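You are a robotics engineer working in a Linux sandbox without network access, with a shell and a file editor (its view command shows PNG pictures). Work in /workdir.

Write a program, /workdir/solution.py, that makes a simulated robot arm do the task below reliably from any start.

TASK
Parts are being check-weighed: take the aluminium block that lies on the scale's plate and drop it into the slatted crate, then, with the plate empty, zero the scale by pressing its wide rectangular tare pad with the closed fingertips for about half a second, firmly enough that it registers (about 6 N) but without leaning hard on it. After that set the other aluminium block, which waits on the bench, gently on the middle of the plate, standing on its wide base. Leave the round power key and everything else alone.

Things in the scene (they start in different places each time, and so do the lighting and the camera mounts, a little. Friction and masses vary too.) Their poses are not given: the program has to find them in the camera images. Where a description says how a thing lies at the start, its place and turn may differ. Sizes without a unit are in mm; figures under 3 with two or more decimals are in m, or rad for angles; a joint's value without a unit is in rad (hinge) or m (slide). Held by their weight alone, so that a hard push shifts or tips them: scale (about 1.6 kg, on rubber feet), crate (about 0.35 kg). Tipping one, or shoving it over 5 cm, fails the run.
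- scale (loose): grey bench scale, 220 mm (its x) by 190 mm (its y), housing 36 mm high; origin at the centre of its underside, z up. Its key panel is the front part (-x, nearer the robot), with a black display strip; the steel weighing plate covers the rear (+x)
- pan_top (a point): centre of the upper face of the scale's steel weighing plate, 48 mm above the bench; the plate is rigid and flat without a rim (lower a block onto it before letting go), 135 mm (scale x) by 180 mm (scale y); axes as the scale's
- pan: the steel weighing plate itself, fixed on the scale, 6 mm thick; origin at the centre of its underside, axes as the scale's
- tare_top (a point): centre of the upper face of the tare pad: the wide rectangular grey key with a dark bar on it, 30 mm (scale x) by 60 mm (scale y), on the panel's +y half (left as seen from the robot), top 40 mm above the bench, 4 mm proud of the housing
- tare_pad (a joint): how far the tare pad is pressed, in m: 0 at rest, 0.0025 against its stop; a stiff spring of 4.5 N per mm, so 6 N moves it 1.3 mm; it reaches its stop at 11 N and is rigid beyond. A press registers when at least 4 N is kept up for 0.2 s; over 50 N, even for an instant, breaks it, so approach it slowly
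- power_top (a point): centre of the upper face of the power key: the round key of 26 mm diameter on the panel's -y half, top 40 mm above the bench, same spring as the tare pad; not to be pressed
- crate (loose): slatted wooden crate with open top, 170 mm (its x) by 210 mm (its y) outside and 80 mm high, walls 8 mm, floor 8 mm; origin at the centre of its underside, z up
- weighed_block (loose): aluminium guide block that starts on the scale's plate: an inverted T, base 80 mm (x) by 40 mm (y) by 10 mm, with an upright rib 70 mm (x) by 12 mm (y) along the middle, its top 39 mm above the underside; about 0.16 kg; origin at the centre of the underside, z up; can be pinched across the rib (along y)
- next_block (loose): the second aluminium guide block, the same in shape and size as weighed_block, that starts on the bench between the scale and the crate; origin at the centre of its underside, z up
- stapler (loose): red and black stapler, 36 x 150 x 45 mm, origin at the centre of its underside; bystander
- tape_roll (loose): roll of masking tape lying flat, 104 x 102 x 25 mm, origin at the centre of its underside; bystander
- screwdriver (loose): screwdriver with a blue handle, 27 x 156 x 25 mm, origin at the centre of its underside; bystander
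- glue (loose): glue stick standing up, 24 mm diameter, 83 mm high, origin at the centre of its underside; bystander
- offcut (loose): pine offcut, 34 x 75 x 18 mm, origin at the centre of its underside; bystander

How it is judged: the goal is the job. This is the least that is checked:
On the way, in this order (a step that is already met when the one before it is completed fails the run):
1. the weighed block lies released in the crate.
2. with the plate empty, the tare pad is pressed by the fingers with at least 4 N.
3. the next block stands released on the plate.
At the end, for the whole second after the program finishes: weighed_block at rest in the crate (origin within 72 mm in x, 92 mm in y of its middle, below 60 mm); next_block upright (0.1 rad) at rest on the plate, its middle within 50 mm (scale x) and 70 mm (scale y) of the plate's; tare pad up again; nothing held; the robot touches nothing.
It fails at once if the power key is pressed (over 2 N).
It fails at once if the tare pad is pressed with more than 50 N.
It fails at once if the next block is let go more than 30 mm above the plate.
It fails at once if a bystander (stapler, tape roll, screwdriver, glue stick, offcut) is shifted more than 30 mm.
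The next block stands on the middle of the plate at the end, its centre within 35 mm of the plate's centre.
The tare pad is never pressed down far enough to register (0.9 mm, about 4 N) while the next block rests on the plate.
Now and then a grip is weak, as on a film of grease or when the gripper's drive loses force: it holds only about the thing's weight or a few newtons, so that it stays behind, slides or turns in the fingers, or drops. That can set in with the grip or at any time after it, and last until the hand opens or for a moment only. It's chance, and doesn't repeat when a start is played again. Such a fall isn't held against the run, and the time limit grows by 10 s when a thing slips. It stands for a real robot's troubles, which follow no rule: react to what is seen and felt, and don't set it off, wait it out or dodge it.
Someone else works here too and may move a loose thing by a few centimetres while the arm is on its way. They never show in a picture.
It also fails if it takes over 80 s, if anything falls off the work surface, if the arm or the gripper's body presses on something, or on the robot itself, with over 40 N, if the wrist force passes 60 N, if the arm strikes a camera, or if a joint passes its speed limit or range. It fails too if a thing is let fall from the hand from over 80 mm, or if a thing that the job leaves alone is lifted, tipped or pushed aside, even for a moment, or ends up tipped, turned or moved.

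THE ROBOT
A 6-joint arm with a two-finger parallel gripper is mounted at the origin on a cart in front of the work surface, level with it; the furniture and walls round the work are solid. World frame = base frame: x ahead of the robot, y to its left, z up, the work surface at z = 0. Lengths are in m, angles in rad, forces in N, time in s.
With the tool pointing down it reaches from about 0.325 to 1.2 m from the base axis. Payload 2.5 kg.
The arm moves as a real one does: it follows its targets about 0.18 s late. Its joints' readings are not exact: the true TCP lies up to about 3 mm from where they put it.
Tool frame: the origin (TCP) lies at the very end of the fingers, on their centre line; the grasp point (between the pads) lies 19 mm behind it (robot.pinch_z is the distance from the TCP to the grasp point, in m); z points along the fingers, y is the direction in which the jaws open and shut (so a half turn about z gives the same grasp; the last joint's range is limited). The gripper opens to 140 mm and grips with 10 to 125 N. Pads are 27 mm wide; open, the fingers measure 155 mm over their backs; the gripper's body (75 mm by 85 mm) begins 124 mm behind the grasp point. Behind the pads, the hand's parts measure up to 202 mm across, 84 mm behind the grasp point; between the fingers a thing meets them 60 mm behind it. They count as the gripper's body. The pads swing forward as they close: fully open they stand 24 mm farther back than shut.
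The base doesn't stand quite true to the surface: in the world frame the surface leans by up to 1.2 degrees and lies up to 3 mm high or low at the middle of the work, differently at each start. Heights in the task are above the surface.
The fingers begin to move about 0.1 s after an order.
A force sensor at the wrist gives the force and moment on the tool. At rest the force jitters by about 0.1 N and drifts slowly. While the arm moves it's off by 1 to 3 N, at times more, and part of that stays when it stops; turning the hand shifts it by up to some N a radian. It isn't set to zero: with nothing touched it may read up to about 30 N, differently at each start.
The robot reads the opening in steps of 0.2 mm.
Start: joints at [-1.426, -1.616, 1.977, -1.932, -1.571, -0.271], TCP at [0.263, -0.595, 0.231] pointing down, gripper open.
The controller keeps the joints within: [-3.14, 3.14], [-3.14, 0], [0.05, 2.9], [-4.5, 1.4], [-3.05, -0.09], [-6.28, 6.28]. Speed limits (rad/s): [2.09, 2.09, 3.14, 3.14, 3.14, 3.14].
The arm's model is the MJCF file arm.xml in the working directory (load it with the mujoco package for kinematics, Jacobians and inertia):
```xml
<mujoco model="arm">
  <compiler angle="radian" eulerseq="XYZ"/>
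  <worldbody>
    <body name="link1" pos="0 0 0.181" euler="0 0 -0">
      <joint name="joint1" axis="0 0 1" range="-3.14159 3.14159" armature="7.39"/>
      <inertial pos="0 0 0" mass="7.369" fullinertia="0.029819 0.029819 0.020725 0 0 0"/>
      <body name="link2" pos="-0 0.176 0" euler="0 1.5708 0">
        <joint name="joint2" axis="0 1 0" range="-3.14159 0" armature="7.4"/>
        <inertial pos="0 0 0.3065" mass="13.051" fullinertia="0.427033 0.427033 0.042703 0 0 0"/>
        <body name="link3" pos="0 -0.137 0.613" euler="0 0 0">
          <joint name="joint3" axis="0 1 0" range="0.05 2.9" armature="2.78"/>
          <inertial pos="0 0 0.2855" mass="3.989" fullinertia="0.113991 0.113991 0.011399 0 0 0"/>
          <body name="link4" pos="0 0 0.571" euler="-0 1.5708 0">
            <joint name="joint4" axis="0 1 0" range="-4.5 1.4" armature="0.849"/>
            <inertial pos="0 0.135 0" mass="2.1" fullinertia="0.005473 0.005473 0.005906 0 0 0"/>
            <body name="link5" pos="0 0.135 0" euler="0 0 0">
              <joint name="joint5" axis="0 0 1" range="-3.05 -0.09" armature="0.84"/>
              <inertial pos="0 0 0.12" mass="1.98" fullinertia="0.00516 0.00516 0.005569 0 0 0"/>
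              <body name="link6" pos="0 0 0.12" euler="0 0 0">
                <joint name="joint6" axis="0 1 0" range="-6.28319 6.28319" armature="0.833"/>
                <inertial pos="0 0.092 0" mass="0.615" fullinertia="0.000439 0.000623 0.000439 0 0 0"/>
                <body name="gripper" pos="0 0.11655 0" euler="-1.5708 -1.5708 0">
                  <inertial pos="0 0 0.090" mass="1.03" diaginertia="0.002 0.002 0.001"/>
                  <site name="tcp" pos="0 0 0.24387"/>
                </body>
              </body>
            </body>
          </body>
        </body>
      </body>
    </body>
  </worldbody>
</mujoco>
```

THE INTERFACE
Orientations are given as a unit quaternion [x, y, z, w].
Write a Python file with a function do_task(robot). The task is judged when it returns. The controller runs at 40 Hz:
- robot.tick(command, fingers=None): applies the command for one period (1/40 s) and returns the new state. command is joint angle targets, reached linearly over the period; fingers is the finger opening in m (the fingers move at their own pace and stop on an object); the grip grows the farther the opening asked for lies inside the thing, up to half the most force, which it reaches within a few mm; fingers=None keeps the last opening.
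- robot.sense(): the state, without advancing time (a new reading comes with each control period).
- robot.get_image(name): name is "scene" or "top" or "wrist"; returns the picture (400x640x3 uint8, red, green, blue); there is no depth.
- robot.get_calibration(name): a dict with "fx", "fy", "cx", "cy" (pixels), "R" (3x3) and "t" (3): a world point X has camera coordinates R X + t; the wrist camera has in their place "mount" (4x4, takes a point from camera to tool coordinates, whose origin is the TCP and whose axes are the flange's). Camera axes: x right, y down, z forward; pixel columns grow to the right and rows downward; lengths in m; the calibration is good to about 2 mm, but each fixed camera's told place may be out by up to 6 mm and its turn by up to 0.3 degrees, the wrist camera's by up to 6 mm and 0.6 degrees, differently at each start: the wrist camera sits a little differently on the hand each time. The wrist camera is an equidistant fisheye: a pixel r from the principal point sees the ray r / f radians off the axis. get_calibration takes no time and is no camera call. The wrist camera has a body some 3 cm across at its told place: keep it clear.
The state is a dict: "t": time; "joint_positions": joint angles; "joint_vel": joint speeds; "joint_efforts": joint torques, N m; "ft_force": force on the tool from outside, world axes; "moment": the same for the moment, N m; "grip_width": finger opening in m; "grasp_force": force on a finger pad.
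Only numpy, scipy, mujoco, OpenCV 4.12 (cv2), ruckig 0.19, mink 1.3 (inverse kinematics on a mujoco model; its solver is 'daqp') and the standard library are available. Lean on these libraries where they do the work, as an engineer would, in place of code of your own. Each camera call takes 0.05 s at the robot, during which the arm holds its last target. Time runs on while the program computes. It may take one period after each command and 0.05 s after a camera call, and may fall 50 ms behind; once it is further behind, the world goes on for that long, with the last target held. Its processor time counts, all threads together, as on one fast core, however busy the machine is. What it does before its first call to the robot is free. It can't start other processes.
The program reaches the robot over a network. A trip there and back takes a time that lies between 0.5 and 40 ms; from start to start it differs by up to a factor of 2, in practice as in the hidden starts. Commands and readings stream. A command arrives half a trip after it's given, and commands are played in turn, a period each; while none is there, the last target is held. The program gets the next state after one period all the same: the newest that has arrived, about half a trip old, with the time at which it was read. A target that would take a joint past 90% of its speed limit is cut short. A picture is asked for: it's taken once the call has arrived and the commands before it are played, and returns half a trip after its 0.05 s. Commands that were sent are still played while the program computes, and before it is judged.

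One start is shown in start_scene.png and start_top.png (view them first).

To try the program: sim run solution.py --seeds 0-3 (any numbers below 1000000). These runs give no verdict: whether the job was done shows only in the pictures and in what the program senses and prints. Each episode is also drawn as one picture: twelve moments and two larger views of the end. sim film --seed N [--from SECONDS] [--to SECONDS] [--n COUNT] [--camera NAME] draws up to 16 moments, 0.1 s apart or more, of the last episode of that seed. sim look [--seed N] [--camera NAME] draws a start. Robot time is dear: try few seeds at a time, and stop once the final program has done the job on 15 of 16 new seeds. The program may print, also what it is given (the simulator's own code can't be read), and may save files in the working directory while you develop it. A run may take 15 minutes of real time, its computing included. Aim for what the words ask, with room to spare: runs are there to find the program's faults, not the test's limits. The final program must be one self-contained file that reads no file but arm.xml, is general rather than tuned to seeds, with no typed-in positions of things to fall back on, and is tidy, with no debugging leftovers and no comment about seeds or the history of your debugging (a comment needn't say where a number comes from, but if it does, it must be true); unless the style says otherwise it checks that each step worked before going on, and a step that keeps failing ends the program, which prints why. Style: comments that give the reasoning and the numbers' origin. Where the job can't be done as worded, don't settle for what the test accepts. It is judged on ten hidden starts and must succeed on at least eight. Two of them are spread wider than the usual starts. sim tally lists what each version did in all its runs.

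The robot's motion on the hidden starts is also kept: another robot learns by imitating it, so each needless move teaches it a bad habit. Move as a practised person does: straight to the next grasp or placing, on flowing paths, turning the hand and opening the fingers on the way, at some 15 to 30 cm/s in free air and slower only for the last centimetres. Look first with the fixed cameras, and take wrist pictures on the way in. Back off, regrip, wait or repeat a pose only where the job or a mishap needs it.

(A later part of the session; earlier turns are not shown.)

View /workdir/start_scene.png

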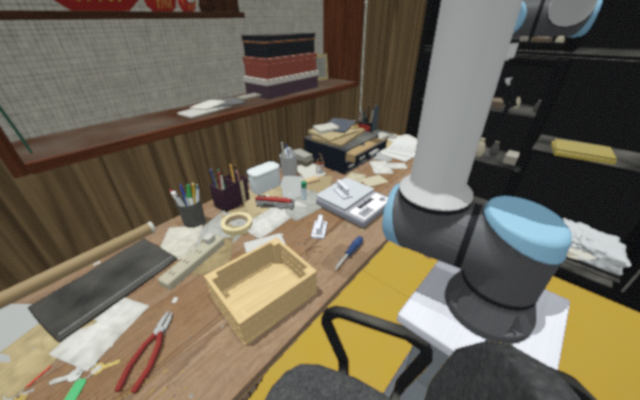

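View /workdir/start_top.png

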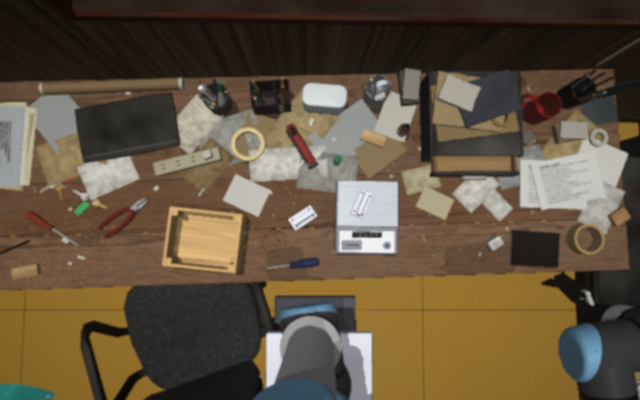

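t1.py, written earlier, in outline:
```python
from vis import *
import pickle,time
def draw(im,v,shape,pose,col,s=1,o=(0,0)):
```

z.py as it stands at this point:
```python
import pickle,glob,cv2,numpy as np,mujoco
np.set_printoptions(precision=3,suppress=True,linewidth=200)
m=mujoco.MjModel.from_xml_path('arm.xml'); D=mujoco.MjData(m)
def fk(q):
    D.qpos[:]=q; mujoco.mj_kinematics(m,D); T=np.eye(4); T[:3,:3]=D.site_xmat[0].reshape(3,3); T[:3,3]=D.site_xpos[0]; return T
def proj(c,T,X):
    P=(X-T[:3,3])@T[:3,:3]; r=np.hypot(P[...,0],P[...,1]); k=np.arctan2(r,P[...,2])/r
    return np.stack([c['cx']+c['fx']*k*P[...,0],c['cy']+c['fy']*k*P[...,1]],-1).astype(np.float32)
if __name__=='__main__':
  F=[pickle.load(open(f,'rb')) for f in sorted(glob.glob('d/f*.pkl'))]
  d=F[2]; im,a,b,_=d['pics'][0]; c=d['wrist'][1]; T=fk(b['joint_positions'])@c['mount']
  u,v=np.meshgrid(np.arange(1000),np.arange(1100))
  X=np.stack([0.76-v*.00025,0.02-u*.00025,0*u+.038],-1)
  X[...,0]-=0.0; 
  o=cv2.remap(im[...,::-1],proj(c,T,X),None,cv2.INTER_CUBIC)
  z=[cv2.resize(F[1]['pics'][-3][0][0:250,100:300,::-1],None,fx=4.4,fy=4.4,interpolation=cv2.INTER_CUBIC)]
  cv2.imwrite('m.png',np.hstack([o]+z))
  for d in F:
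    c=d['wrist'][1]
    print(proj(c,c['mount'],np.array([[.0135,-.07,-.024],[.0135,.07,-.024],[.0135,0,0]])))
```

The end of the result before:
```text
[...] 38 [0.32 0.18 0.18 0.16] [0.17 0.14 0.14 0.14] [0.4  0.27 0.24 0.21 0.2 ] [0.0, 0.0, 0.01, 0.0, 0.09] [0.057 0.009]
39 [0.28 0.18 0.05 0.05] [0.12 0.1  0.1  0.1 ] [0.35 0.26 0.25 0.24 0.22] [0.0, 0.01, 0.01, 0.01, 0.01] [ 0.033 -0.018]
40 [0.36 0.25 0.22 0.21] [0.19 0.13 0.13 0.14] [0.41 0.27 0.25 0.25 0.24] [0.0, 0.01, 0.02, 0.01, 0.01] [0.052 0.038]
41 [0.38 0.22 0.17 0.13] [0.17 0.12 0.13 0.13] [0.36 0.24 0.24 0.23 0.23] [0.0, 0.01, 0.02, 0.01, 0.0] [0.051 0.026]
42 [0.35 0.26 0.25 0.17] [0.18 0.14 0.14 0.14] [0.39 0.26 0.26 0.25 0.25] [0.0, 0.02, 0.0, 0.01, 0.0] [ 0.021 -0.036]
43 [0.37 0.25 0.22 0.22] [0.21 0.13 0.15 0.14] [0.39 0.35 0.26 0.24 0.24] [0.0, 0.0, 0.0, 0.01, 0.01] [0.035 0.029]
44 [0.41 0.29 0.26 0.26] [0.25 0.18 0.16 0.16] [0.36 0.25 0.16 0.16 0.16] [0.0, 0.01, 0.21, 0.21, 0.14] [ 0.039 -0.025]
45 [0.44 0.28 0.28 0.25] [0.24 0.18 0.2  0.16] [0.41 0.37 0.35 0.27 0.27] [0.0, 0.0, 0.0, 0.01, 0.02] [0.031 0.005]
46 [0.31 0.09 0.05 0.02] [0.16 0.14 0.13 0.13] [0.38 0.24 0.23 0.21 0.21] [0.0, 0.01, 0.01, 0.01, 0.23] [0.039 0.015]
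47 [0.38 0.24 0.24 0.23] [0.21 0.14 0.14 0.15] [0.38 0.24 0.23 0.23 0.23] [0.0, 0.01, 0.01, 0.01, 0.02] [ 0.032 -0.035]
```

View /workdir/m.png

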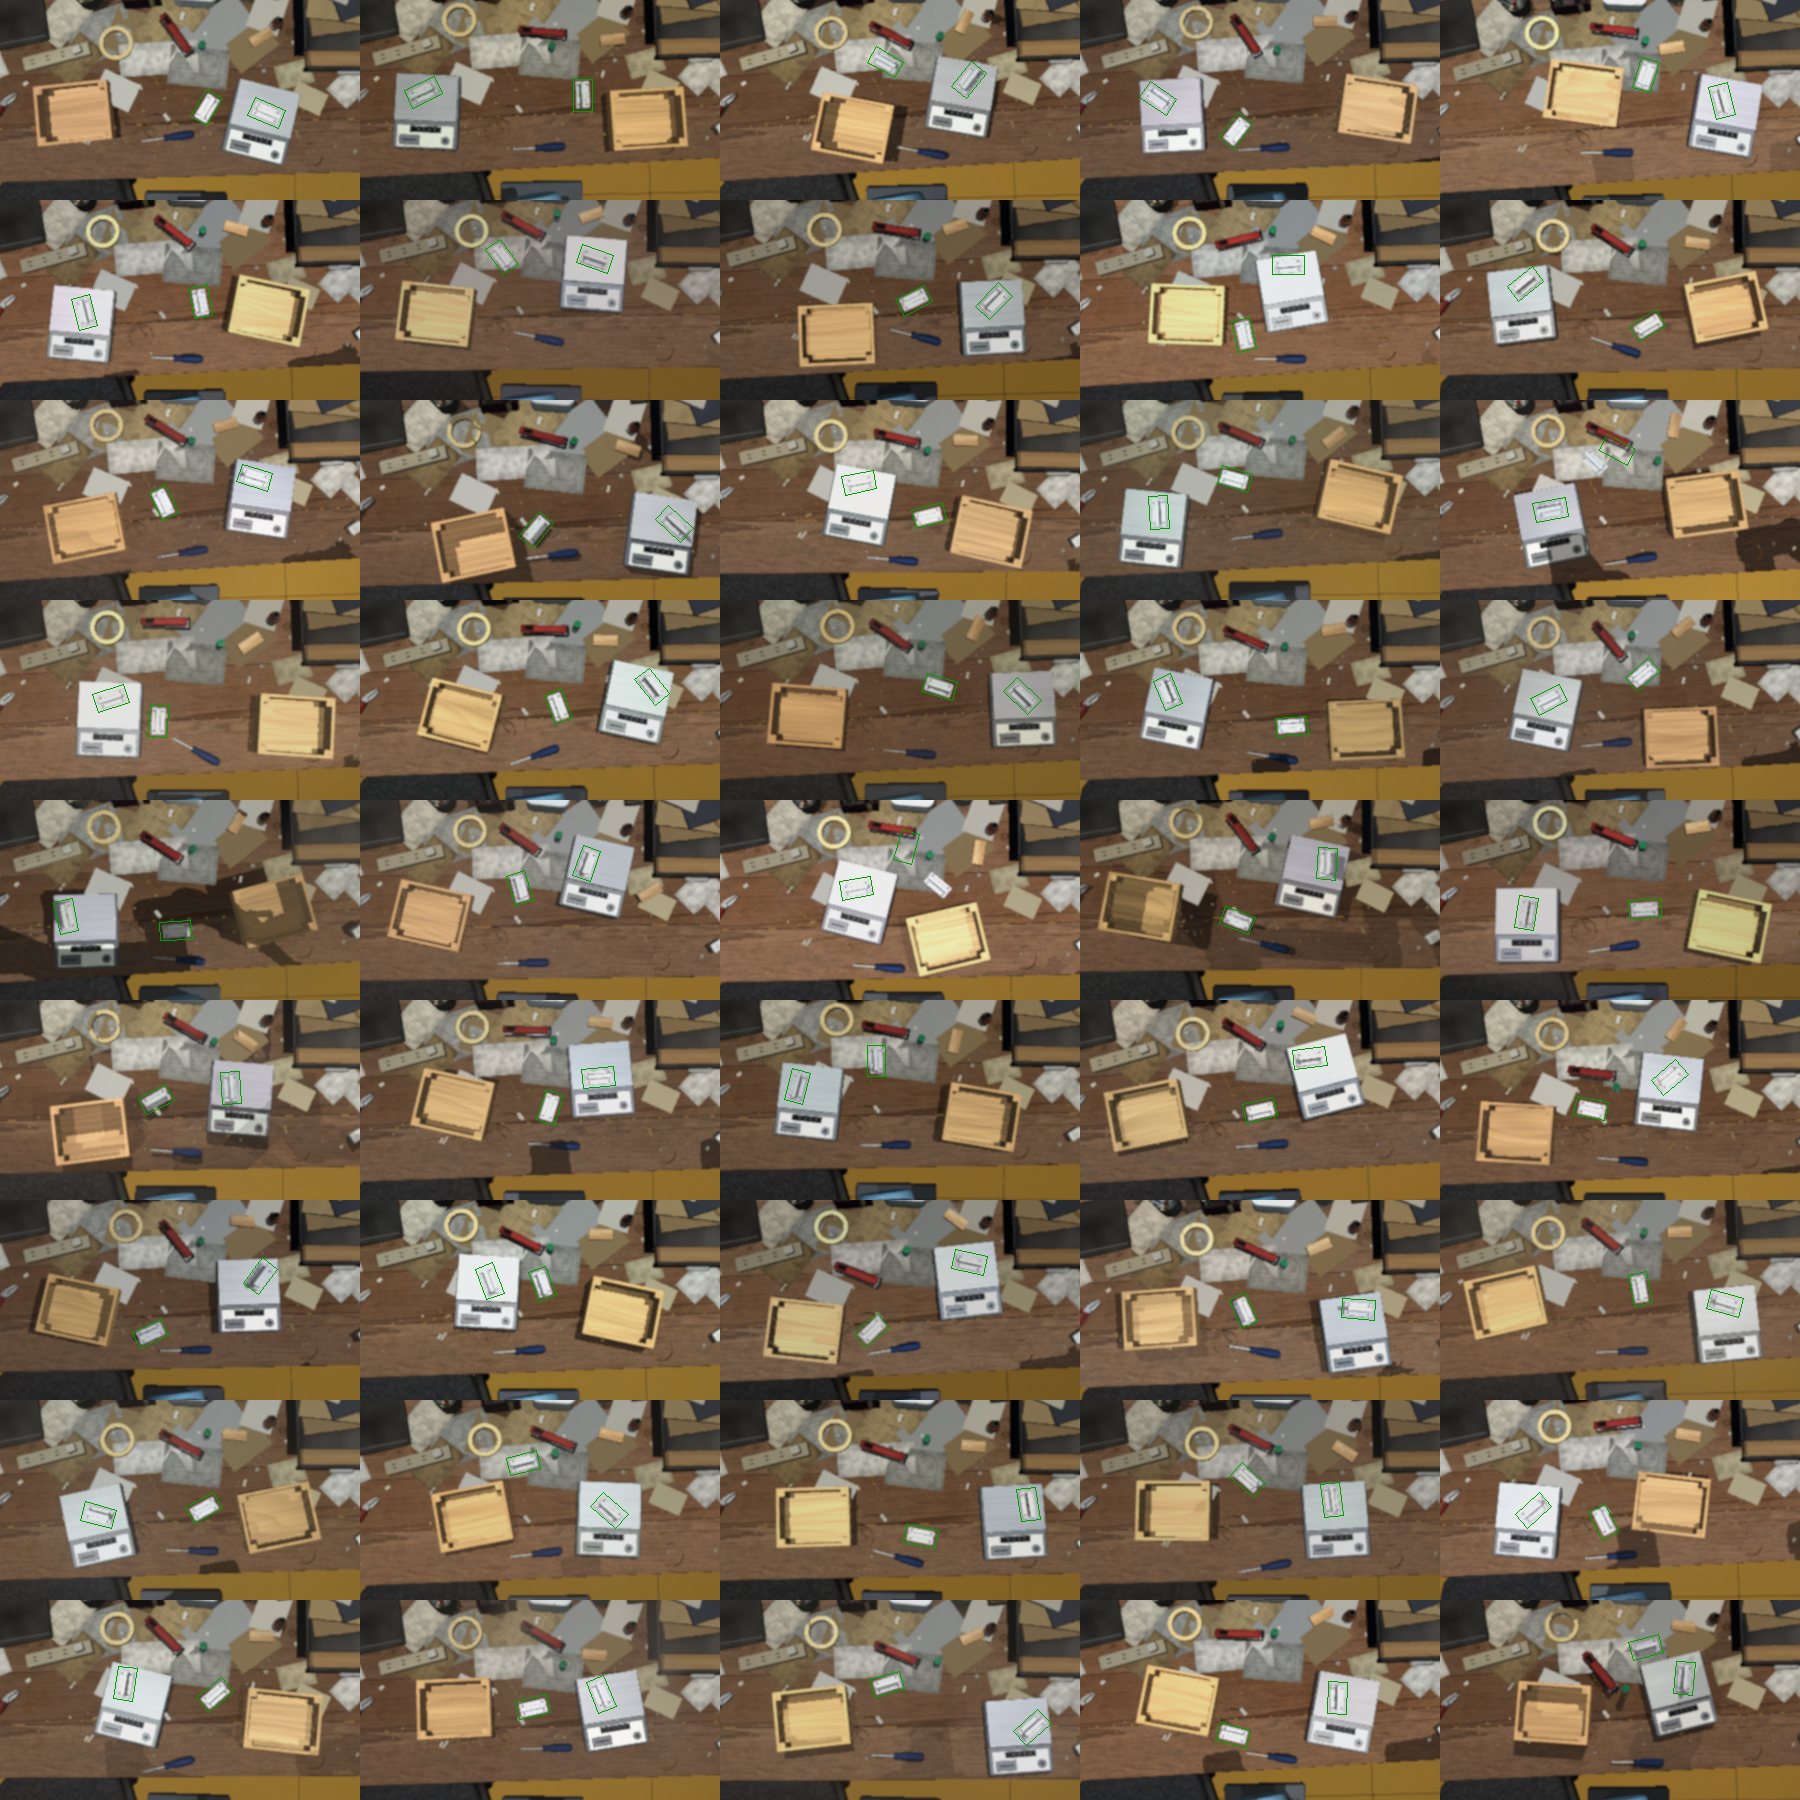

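```bash
cd /workdir; cat > t3.py <<'E'
from t1 import *
import glob, mujoco
from z import fk,m,D
F=[pickle.load(open(f,'rb')) for f in sorted(glob.glob('d/f*.pkl'))]
R=pickle.load(open('fine2.pkl','rb'))
def tau(q,g):
    m.opt.gravity[:]=g; D.qpos[:]=q; D.qvel[:]=0; mujoco.mj_forward(m,D); return D.qfrc_bias.copy()
def calib(im,c):
    v=View(im,c,c['mount']); pivot=frame(v.eye)
    class Sh: 
        tint=FINGERS.tint
        edges=staticmethod(lambda pose,eye:FINGERS.edges(pose@np.linalg.inv(pivot),eye))
    sc,p=v.fit(Sh,pivot,(.02,)*3+(.03,)*3,(14,10,6,3,2,2))
    corr=p@np.linalg.inv(pivot)
    return sc,np.linalg.inv(corr)@c['mount'],corr,v
if __name__=='__main__':
  rows=[]
  for seed,d in zip((1,3,8,20),F):
    im,c=d['wrist']; sc,mount,corr,v=calib(im,c)
    s=d['log'][0][2]; A=np.array([tau(s['joint_positions'],e) for e in np.eye(3)]).T
    up=-unit(np.linalg.lstsq(A,s['joint_efforts'],rcond=None)[0])
    print('seed',seed,sc,(mount[:3,3]-c['mount'][:3,3])*1000,np.degrees(cv2.Rodrigues(corr[:3,:3])[0].ravel()),'tip shift',corr[:3,3]*1000,'up',np.degrees(up[:2]))
    row=[cv2.resize(im[200:300,160:450,::-1],None,fx=2.2,fy=2.2)]
    o=cv2.resize(im[150:350,145:465,::-1],None,fx=2,fy=2); draw(o,v,FINGERS,corr,(0,0,255),2,(145,150)); row=[o]
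    for k,(im,a,b,n) in enumerate(d['pics']):
      for name,shape,p0,reach,turns,cell in (('S',SCALE,R[seed][0],.04,np.arange(-.1,.11,.1),.003),('W',BLOCK,R[seed][2],.04,np.arange(-.2,.21,.2),.0015),('N',BLOCK,R[seed][3],.04,np.arange(-.2,.21,.2),.0015)):
        out=[]
        for M,back in ((c['mount'],.05),(mount,.05),(mount,0.025),(mount,0)):
            T=fk(b['joint_positions']-back*(b['joint_positions']-a['joint_positions'])/(b['t']-a['t']))
            v=View(im,c,T@M); v.hide(T,hand_boxes(b['grip_width']))
            t=time.process_time()
            f=find(v,shape,p0,reach,turns,cell,2,(.03,.03,.03,.03 if name=='S' else .01,.03 if name=='S' else .01,.3))[0]
            out.append(f)
        if out[1][0]>.4: print(k,name,round(out[1][0],2),round(time.process_time()-t,3),*[(f[1][:3,3]*1000).round(1) for f in out],np.degrees(out[1][1][:2,2]).round(2),round(abs(b['joint_vel']).max(),2))
        if name=='S': o=im[...,::-1].copy(); o[v.free==0]+=np.uint8([40,0,0])
        if out[1][0]>.3: draw(o,v,shape,out[3][1],(0,0,255))
      if k in(0,6): row.append(o)
    rows.append(np.hstack(row))
  cv2.imwrite('m.png',np.vstack(rows))
E
python3 t3.py
```

View /workdir/m.png

```text
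seed 1 0.5841544416461751 [3.32  4.789 1.148] [ 0.175 -0.121 -0.191] tip shift [-3.838 -5.175 -1.377] up [0.826 0.211]
0 N 0.62 0.03 [ 523.2 -117.2    3.9] [ 528.7 -121.9    2.1] [ 528.6 -121.5    1.7] [ 528.6 -121.3    2.1] [ 0.07 -0.04] 0.02
1 S 0.75 0.028 [479.8 347.    0.5] [487.7 343.5  -2.1] [474.7 348.9  -0.8] [461.6 353.9   0.5] [0.99 0.01] 0.77
1 W 0.7 0.036 [533.5 358.3  43.1] [541.4 353.6  41.4] [527.9 360.8  42.7] [514.5 366.6  44.6] [ 0.04 -0.  ] 0.77
1 N 0.63 0.03 [ 522.6 -117.7    5.8] [ 528.9 -121.4    4.4] [ 529.3 -114.6    4.6] [ 529.7 -107.8    4.9] [0.04 0.06] 0.77
2 S 0.69 0.032 [480.8 339.1   0.3] [489.1 340.7  -0.7] [480.1 346.   -0.4] [470.9 350.6  -0.2] [0.54 1.3 ] 0.56
3 S 0.62 0.029 [480.4 342.6  -0.4] [488.1 345.6  -1.3] [487.5 345.2  -1.5] [487.  345.5  -1.6] [ 0.6  -0.31] 0.02
4 S 0.73 0.028 [479.7 343.1  -1.6] [487.3 346.4  -1.7] [490.9 356.3   2.2] [494.5 365.7   6.5] [ 0.75 -0.15] 0.75
4 W 0.67 0.037 [533.6 349.6  41.8] [541.  352.8  41.3] [544.  363.1  43.8] [546.9 374.6  44.6] [ 0.09 -0.12] 0.75
5 S 0.71 0.032 [479.4 342.4  -2.4] [486.2 345.8  -0.8] [487.4 351.2   0.7] [488.6 356.6   2.2] [0.55 0.12] 0.33
5 W 0.6 0.031 [532.8 349.   40.3] [539.6 351.8  42.1] [541.  356.   44.9] [542.4 360.1  47.6] [ 0.14 -0.09] 0.33
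6 S 0.72 0.025 [479.7 342.4  -2. ] [486.2 345.8  -0.1] [486.2 345.8  -0. ] [486.3 345.9   0.1] [ 0.43 -0.11] 0.01
6 W 0.59 0.027 [533.  348.5  41.9] [540.2 350.   45.5] [540.2 350.3  45.3] [540.3 350.3  45.4] [ 0.09 -0.1 ] 0.01
seed 3 0.5515839362166616 [ 1.121 -0.115  3.631] [ 0.232 -0.053  0.152] tip shift [-1.297 -0.996 -3.752] up [-1.278 -0.186]
0 S 0.74 0.03 [478.7 290.5  -3.1] [479.1 289.   -8.8] [478.4 289.4  -8.9] [477.7 289.6  -9. ] [-0.45  1.18] 0.03
0 N 0.7 0.032 [428.7  96.3   0.9] [429.3  95.1  -4.5] [429.   95.1  -4.4] [428.6  95.3  -4.4] [-0.12 -0.03] 0.03
1 S 0.72 0.029 [478.1 291.4  -2.5] [478.8 290.9  -8.1] [467.3 296.3  -7.1] [455.8 301.1  -6. ] [-0.86  0.27] 0.75
1 W 0.71 0.029 [527.1 328.   48. ] [527.9 325.5  43.8] [515.3 331.9  45.2] [502.5 338.4  46.2] [-0.03 -0.06] 0.75
1 N 0.67 0.025 [428.6  96.3   1.5] [429.7  95.5  -3.7] [423.5  99.9  -3.9] [417.7 103.6  -3.5] [-0.25 -0.11] 0.75
2 S 0.71 0.026 [477.  290.7  -5.8] [479.4 291.6  -8.5] [472.8 294.9  -5.7] [464.1 300.4  -7.3] [-0.57 -0.06] 0.59
2 N 0.72 0.021 [427.6  97.4  -0.6] [429.3  98.2  -5.5] [426.8 101.4  -5.2] [424.3 104.5  -5.1] [-0.11 -0.03] 0.59
3 S 0.72 0.018 [476.4 290.5  -6.5] [478.2 292.  -10.2] [477.7 292.3 -10.4] [477.4 292.4 -10.3] [-0.26  0.19] 0.02
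3 N 0.69 0.021 [427.8  97.1   0.5] [429.7  98.4  -3.8] [429.6  98.6  -3.8] [429.6  98.9  -3.6] [-0.15 -0.04] 0.02
4 S 0.71 0.024 [477.4 290.7  -3.3] [479.3 292.4  -7.2] [483.  302.3  -4.1] [486.7 312.2  -0.9] [-0.95 -0.59] 0.77
4 W 0.74 0.02 [526.8 324.6  48.1] [528.6 325.7  45.5] [531.9 334.8  49. ] [535.1 343.7  52.6] [-0.06 -0.04] 0.77
4 N 0.65 0.028 [427.6  97.5   0.2] [429.7  99.2  -3.9] [433.5 109.   -4.6] [437.3 118.8  -5. ] [-0.13 -0.07] 0.77
5 S 0.72 0.018 [476.3 289.5  -3.5] [478.9 292.8  -6.7] [479.9 298.5  -5.9] [481.3 303.7  -4.3] [-1.06  0.01] 0.32
5 W 0.7 0.021 [525.5 323.3  47.7] [528.1 326.   45.7] [529.1 330.9  46.7] [530.3 335.4  48.4] [0.01 0.03] 0.32
6 S 0.46 0.019 [475.8 291.1  -5.1] [483.8 288.3   0.5] [483.8 288.4   0.6] [483.9 288.5   0.7] [-0.42 -0.44] 0.01
6 W 0.68 0.019 [525.1 324.1  46.9] [528.2 326.4  46.1] [528.2 326.5  46.1] [528.2 326.7  46. ] [0.   0.03] 0.01
seed 8 0.5604643309081865 [2.681 2.384 2.191] [-0.208 -0.173  0.62 ] tip shift [-3.212 -2.516 -2.406] up [0.271 0.235]
0 S 0.72 0.019 [557.8 -81.8  -2.9] [560.  -82.4  -4.5] [559.8 -82.   -4.5] [559.7 -81.6  -4.6] [ 0.29 -0.35] 0.03
0 W 0.65 0.02 [631.7 -70.4  41.7] [633.6 -70.3  40. ] [633.4 -69.9  40.3] [633.2 -69.4  40.1] [-0.1 -0.1] 0.03
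0 N 0.71 0.023 [434.5  58.4   4.2] [435.1  56.4   2.8] [434.6  56.7   2.6] [434.3  56.9   2.6] [ 0.08 -0.06] 0.03
1 S 0.7 0.019 [557.  -81.5  -2.6] [559.8 -81.4  -4.3] [559.1 -73.7  -3.9] [558.3 -66.   -3.4] [ 0.55 -0.04] 0.78
1 W 0.53 0.022 [630.5 -70.5  43.4] [633.3 -69.4  39.6] [631.8 -60.3  42.9] [630.3 -50.7  43.7] [-0.04 -0.06] 0.78
1 N 0.68 0.018 [433.8  58.9   5.7] [435.1  57.6   4.2] [430.3  61.7   4.5] [425.5  65.6   4.9] [-0.02 -0.09] 0.78
2 S 0.47 0.022 [556.2 -84.4  -2. ] [560.5 -82.3  -3.4] [562.5 -75.7  -3.3] [564.4 -69.1  -3.2] [-0.71  0.87] 0.59
2 N 0.65 0.02 [433.1  60.9   5.5] [435.7  62.    4.3] [433.9  65.4   3.9] [432.   68.7   3.6] [-0.02 -0.15] 0.59
3 W 0.66 0.019 [629.6 -78.2  39.5] [634.7 -75.3  33. ] [634.7 -74.8  32.9] [634.9 -74.3  32.9] [-0.01 -0.  ] 0.02
3 N 0.69 0.019 [432.7  60.9   4.8] [435.3  62.7   3.4] [435.2  63.    3.3] [435.1  63.2   3.3] [-0.01  0.04] 0.02
seed 20 0.5871854946233154 [0.507 0.006 2.249] [ 0.201 -0.208  0.073] tip shift [-1.293 -0.883 -2.591] up [-0.819  0.856]
0 S 0.71 0.025 [441.  288.2  -2.4] [442.4 287.2  -6.5] [441.8 287.4  -6.6] [441.1 287.7  -6.8] [ 0.05 -0.11] 0.03
0 N 0.54 0.02 [433.1  20.3   0.9] [434.8  19.3  -2.9] [434.6  19.3  -2.7] [434.3  19.4  -2.7] [-0.13  0.02] 0.03
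1 S 0.7 0.024 [439.6 286.3  -3.4] [441.2 286.5  -7.7] [429.2 292.2  -8.1] [417.7 295.7  -7.9] [0.11 0.66] 0.77
1 W 0.5 0.02 [482.6 343.3  44.9] [484.7 338.   44.2] [471.4 345.2  44.2] [458.3 350.3  45.3] [-0.02 -0.02] 0.77
1 N 0.54 0.018 [434.4  17.2   4.9] [441.3   8.9  11.9] [438.2  12.6  12.9] [435.   16.4  13.7] [-0.19 -0.05] 0.77
2 S 0.74 0.017 [442.4 284.9  -2.2] [444.3 286.2  -4.9] [436.8 289.8  -4.2] [429.4 293.2  -3.6] [-1.01  0.45] 0.59
2 N 0.63 0.02 [434.6  17.2   5.1] [436.7  18.3   2.1] [436.1  21.7   2.1] [435.7  25.1   2.3] [-0.09  0.01] 0.59
3 S 0.75 0.017 [441.2 285.9  -4.1] [442.9 287.6  -6.5] [442.6 288.   -6.5] [442.3 288.2  -6.2] [-0.9   0.49] 0.02
3 N 0.67 0.018 [434.8  17.2   5.4] [436.7  18.9   2.6] [436.8  19.1   2.6] [436.7  19.4   2.6] [-0.24 -0.06] 0.02
4 S 0.73 0.017 [441.1 286.1  -3.4] [443.  288.2  -5.8] [446.8 298.2  -3. ] [450.4 308.2  -0.1] [-0.94  0.47] 0.77
4 W 0.53 0.027 [482.  342.9  41.2] [483.8 344.7  39.4] [486.9 354.3  42.4] [490.  363.7  45.8] [ 0.03 -0.02] 0.77
5 S 0.7 0.031 [441.1 283.7  -2.1] [443.5 286.6  -3.6] [444.6 292.2  -2.9] [445.4 298.1  -2.6] [-1.18  0.11] 0.32
5 W 0.42 0.028 [481.2 340.7  42.1] [483.3 343.7  40.3] [484.1 348.9  41.1] [484.9 353.8  42.1] [-0.02 -0.01] 0.32
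6 S 0.54 0.03 [441.1 284.8  -2.7] [443.2 288.1  -4.7] [443.3 288.3  -4.7] [443.3 288.3  -4.6] [-0.89 -0.37] 0.01
```

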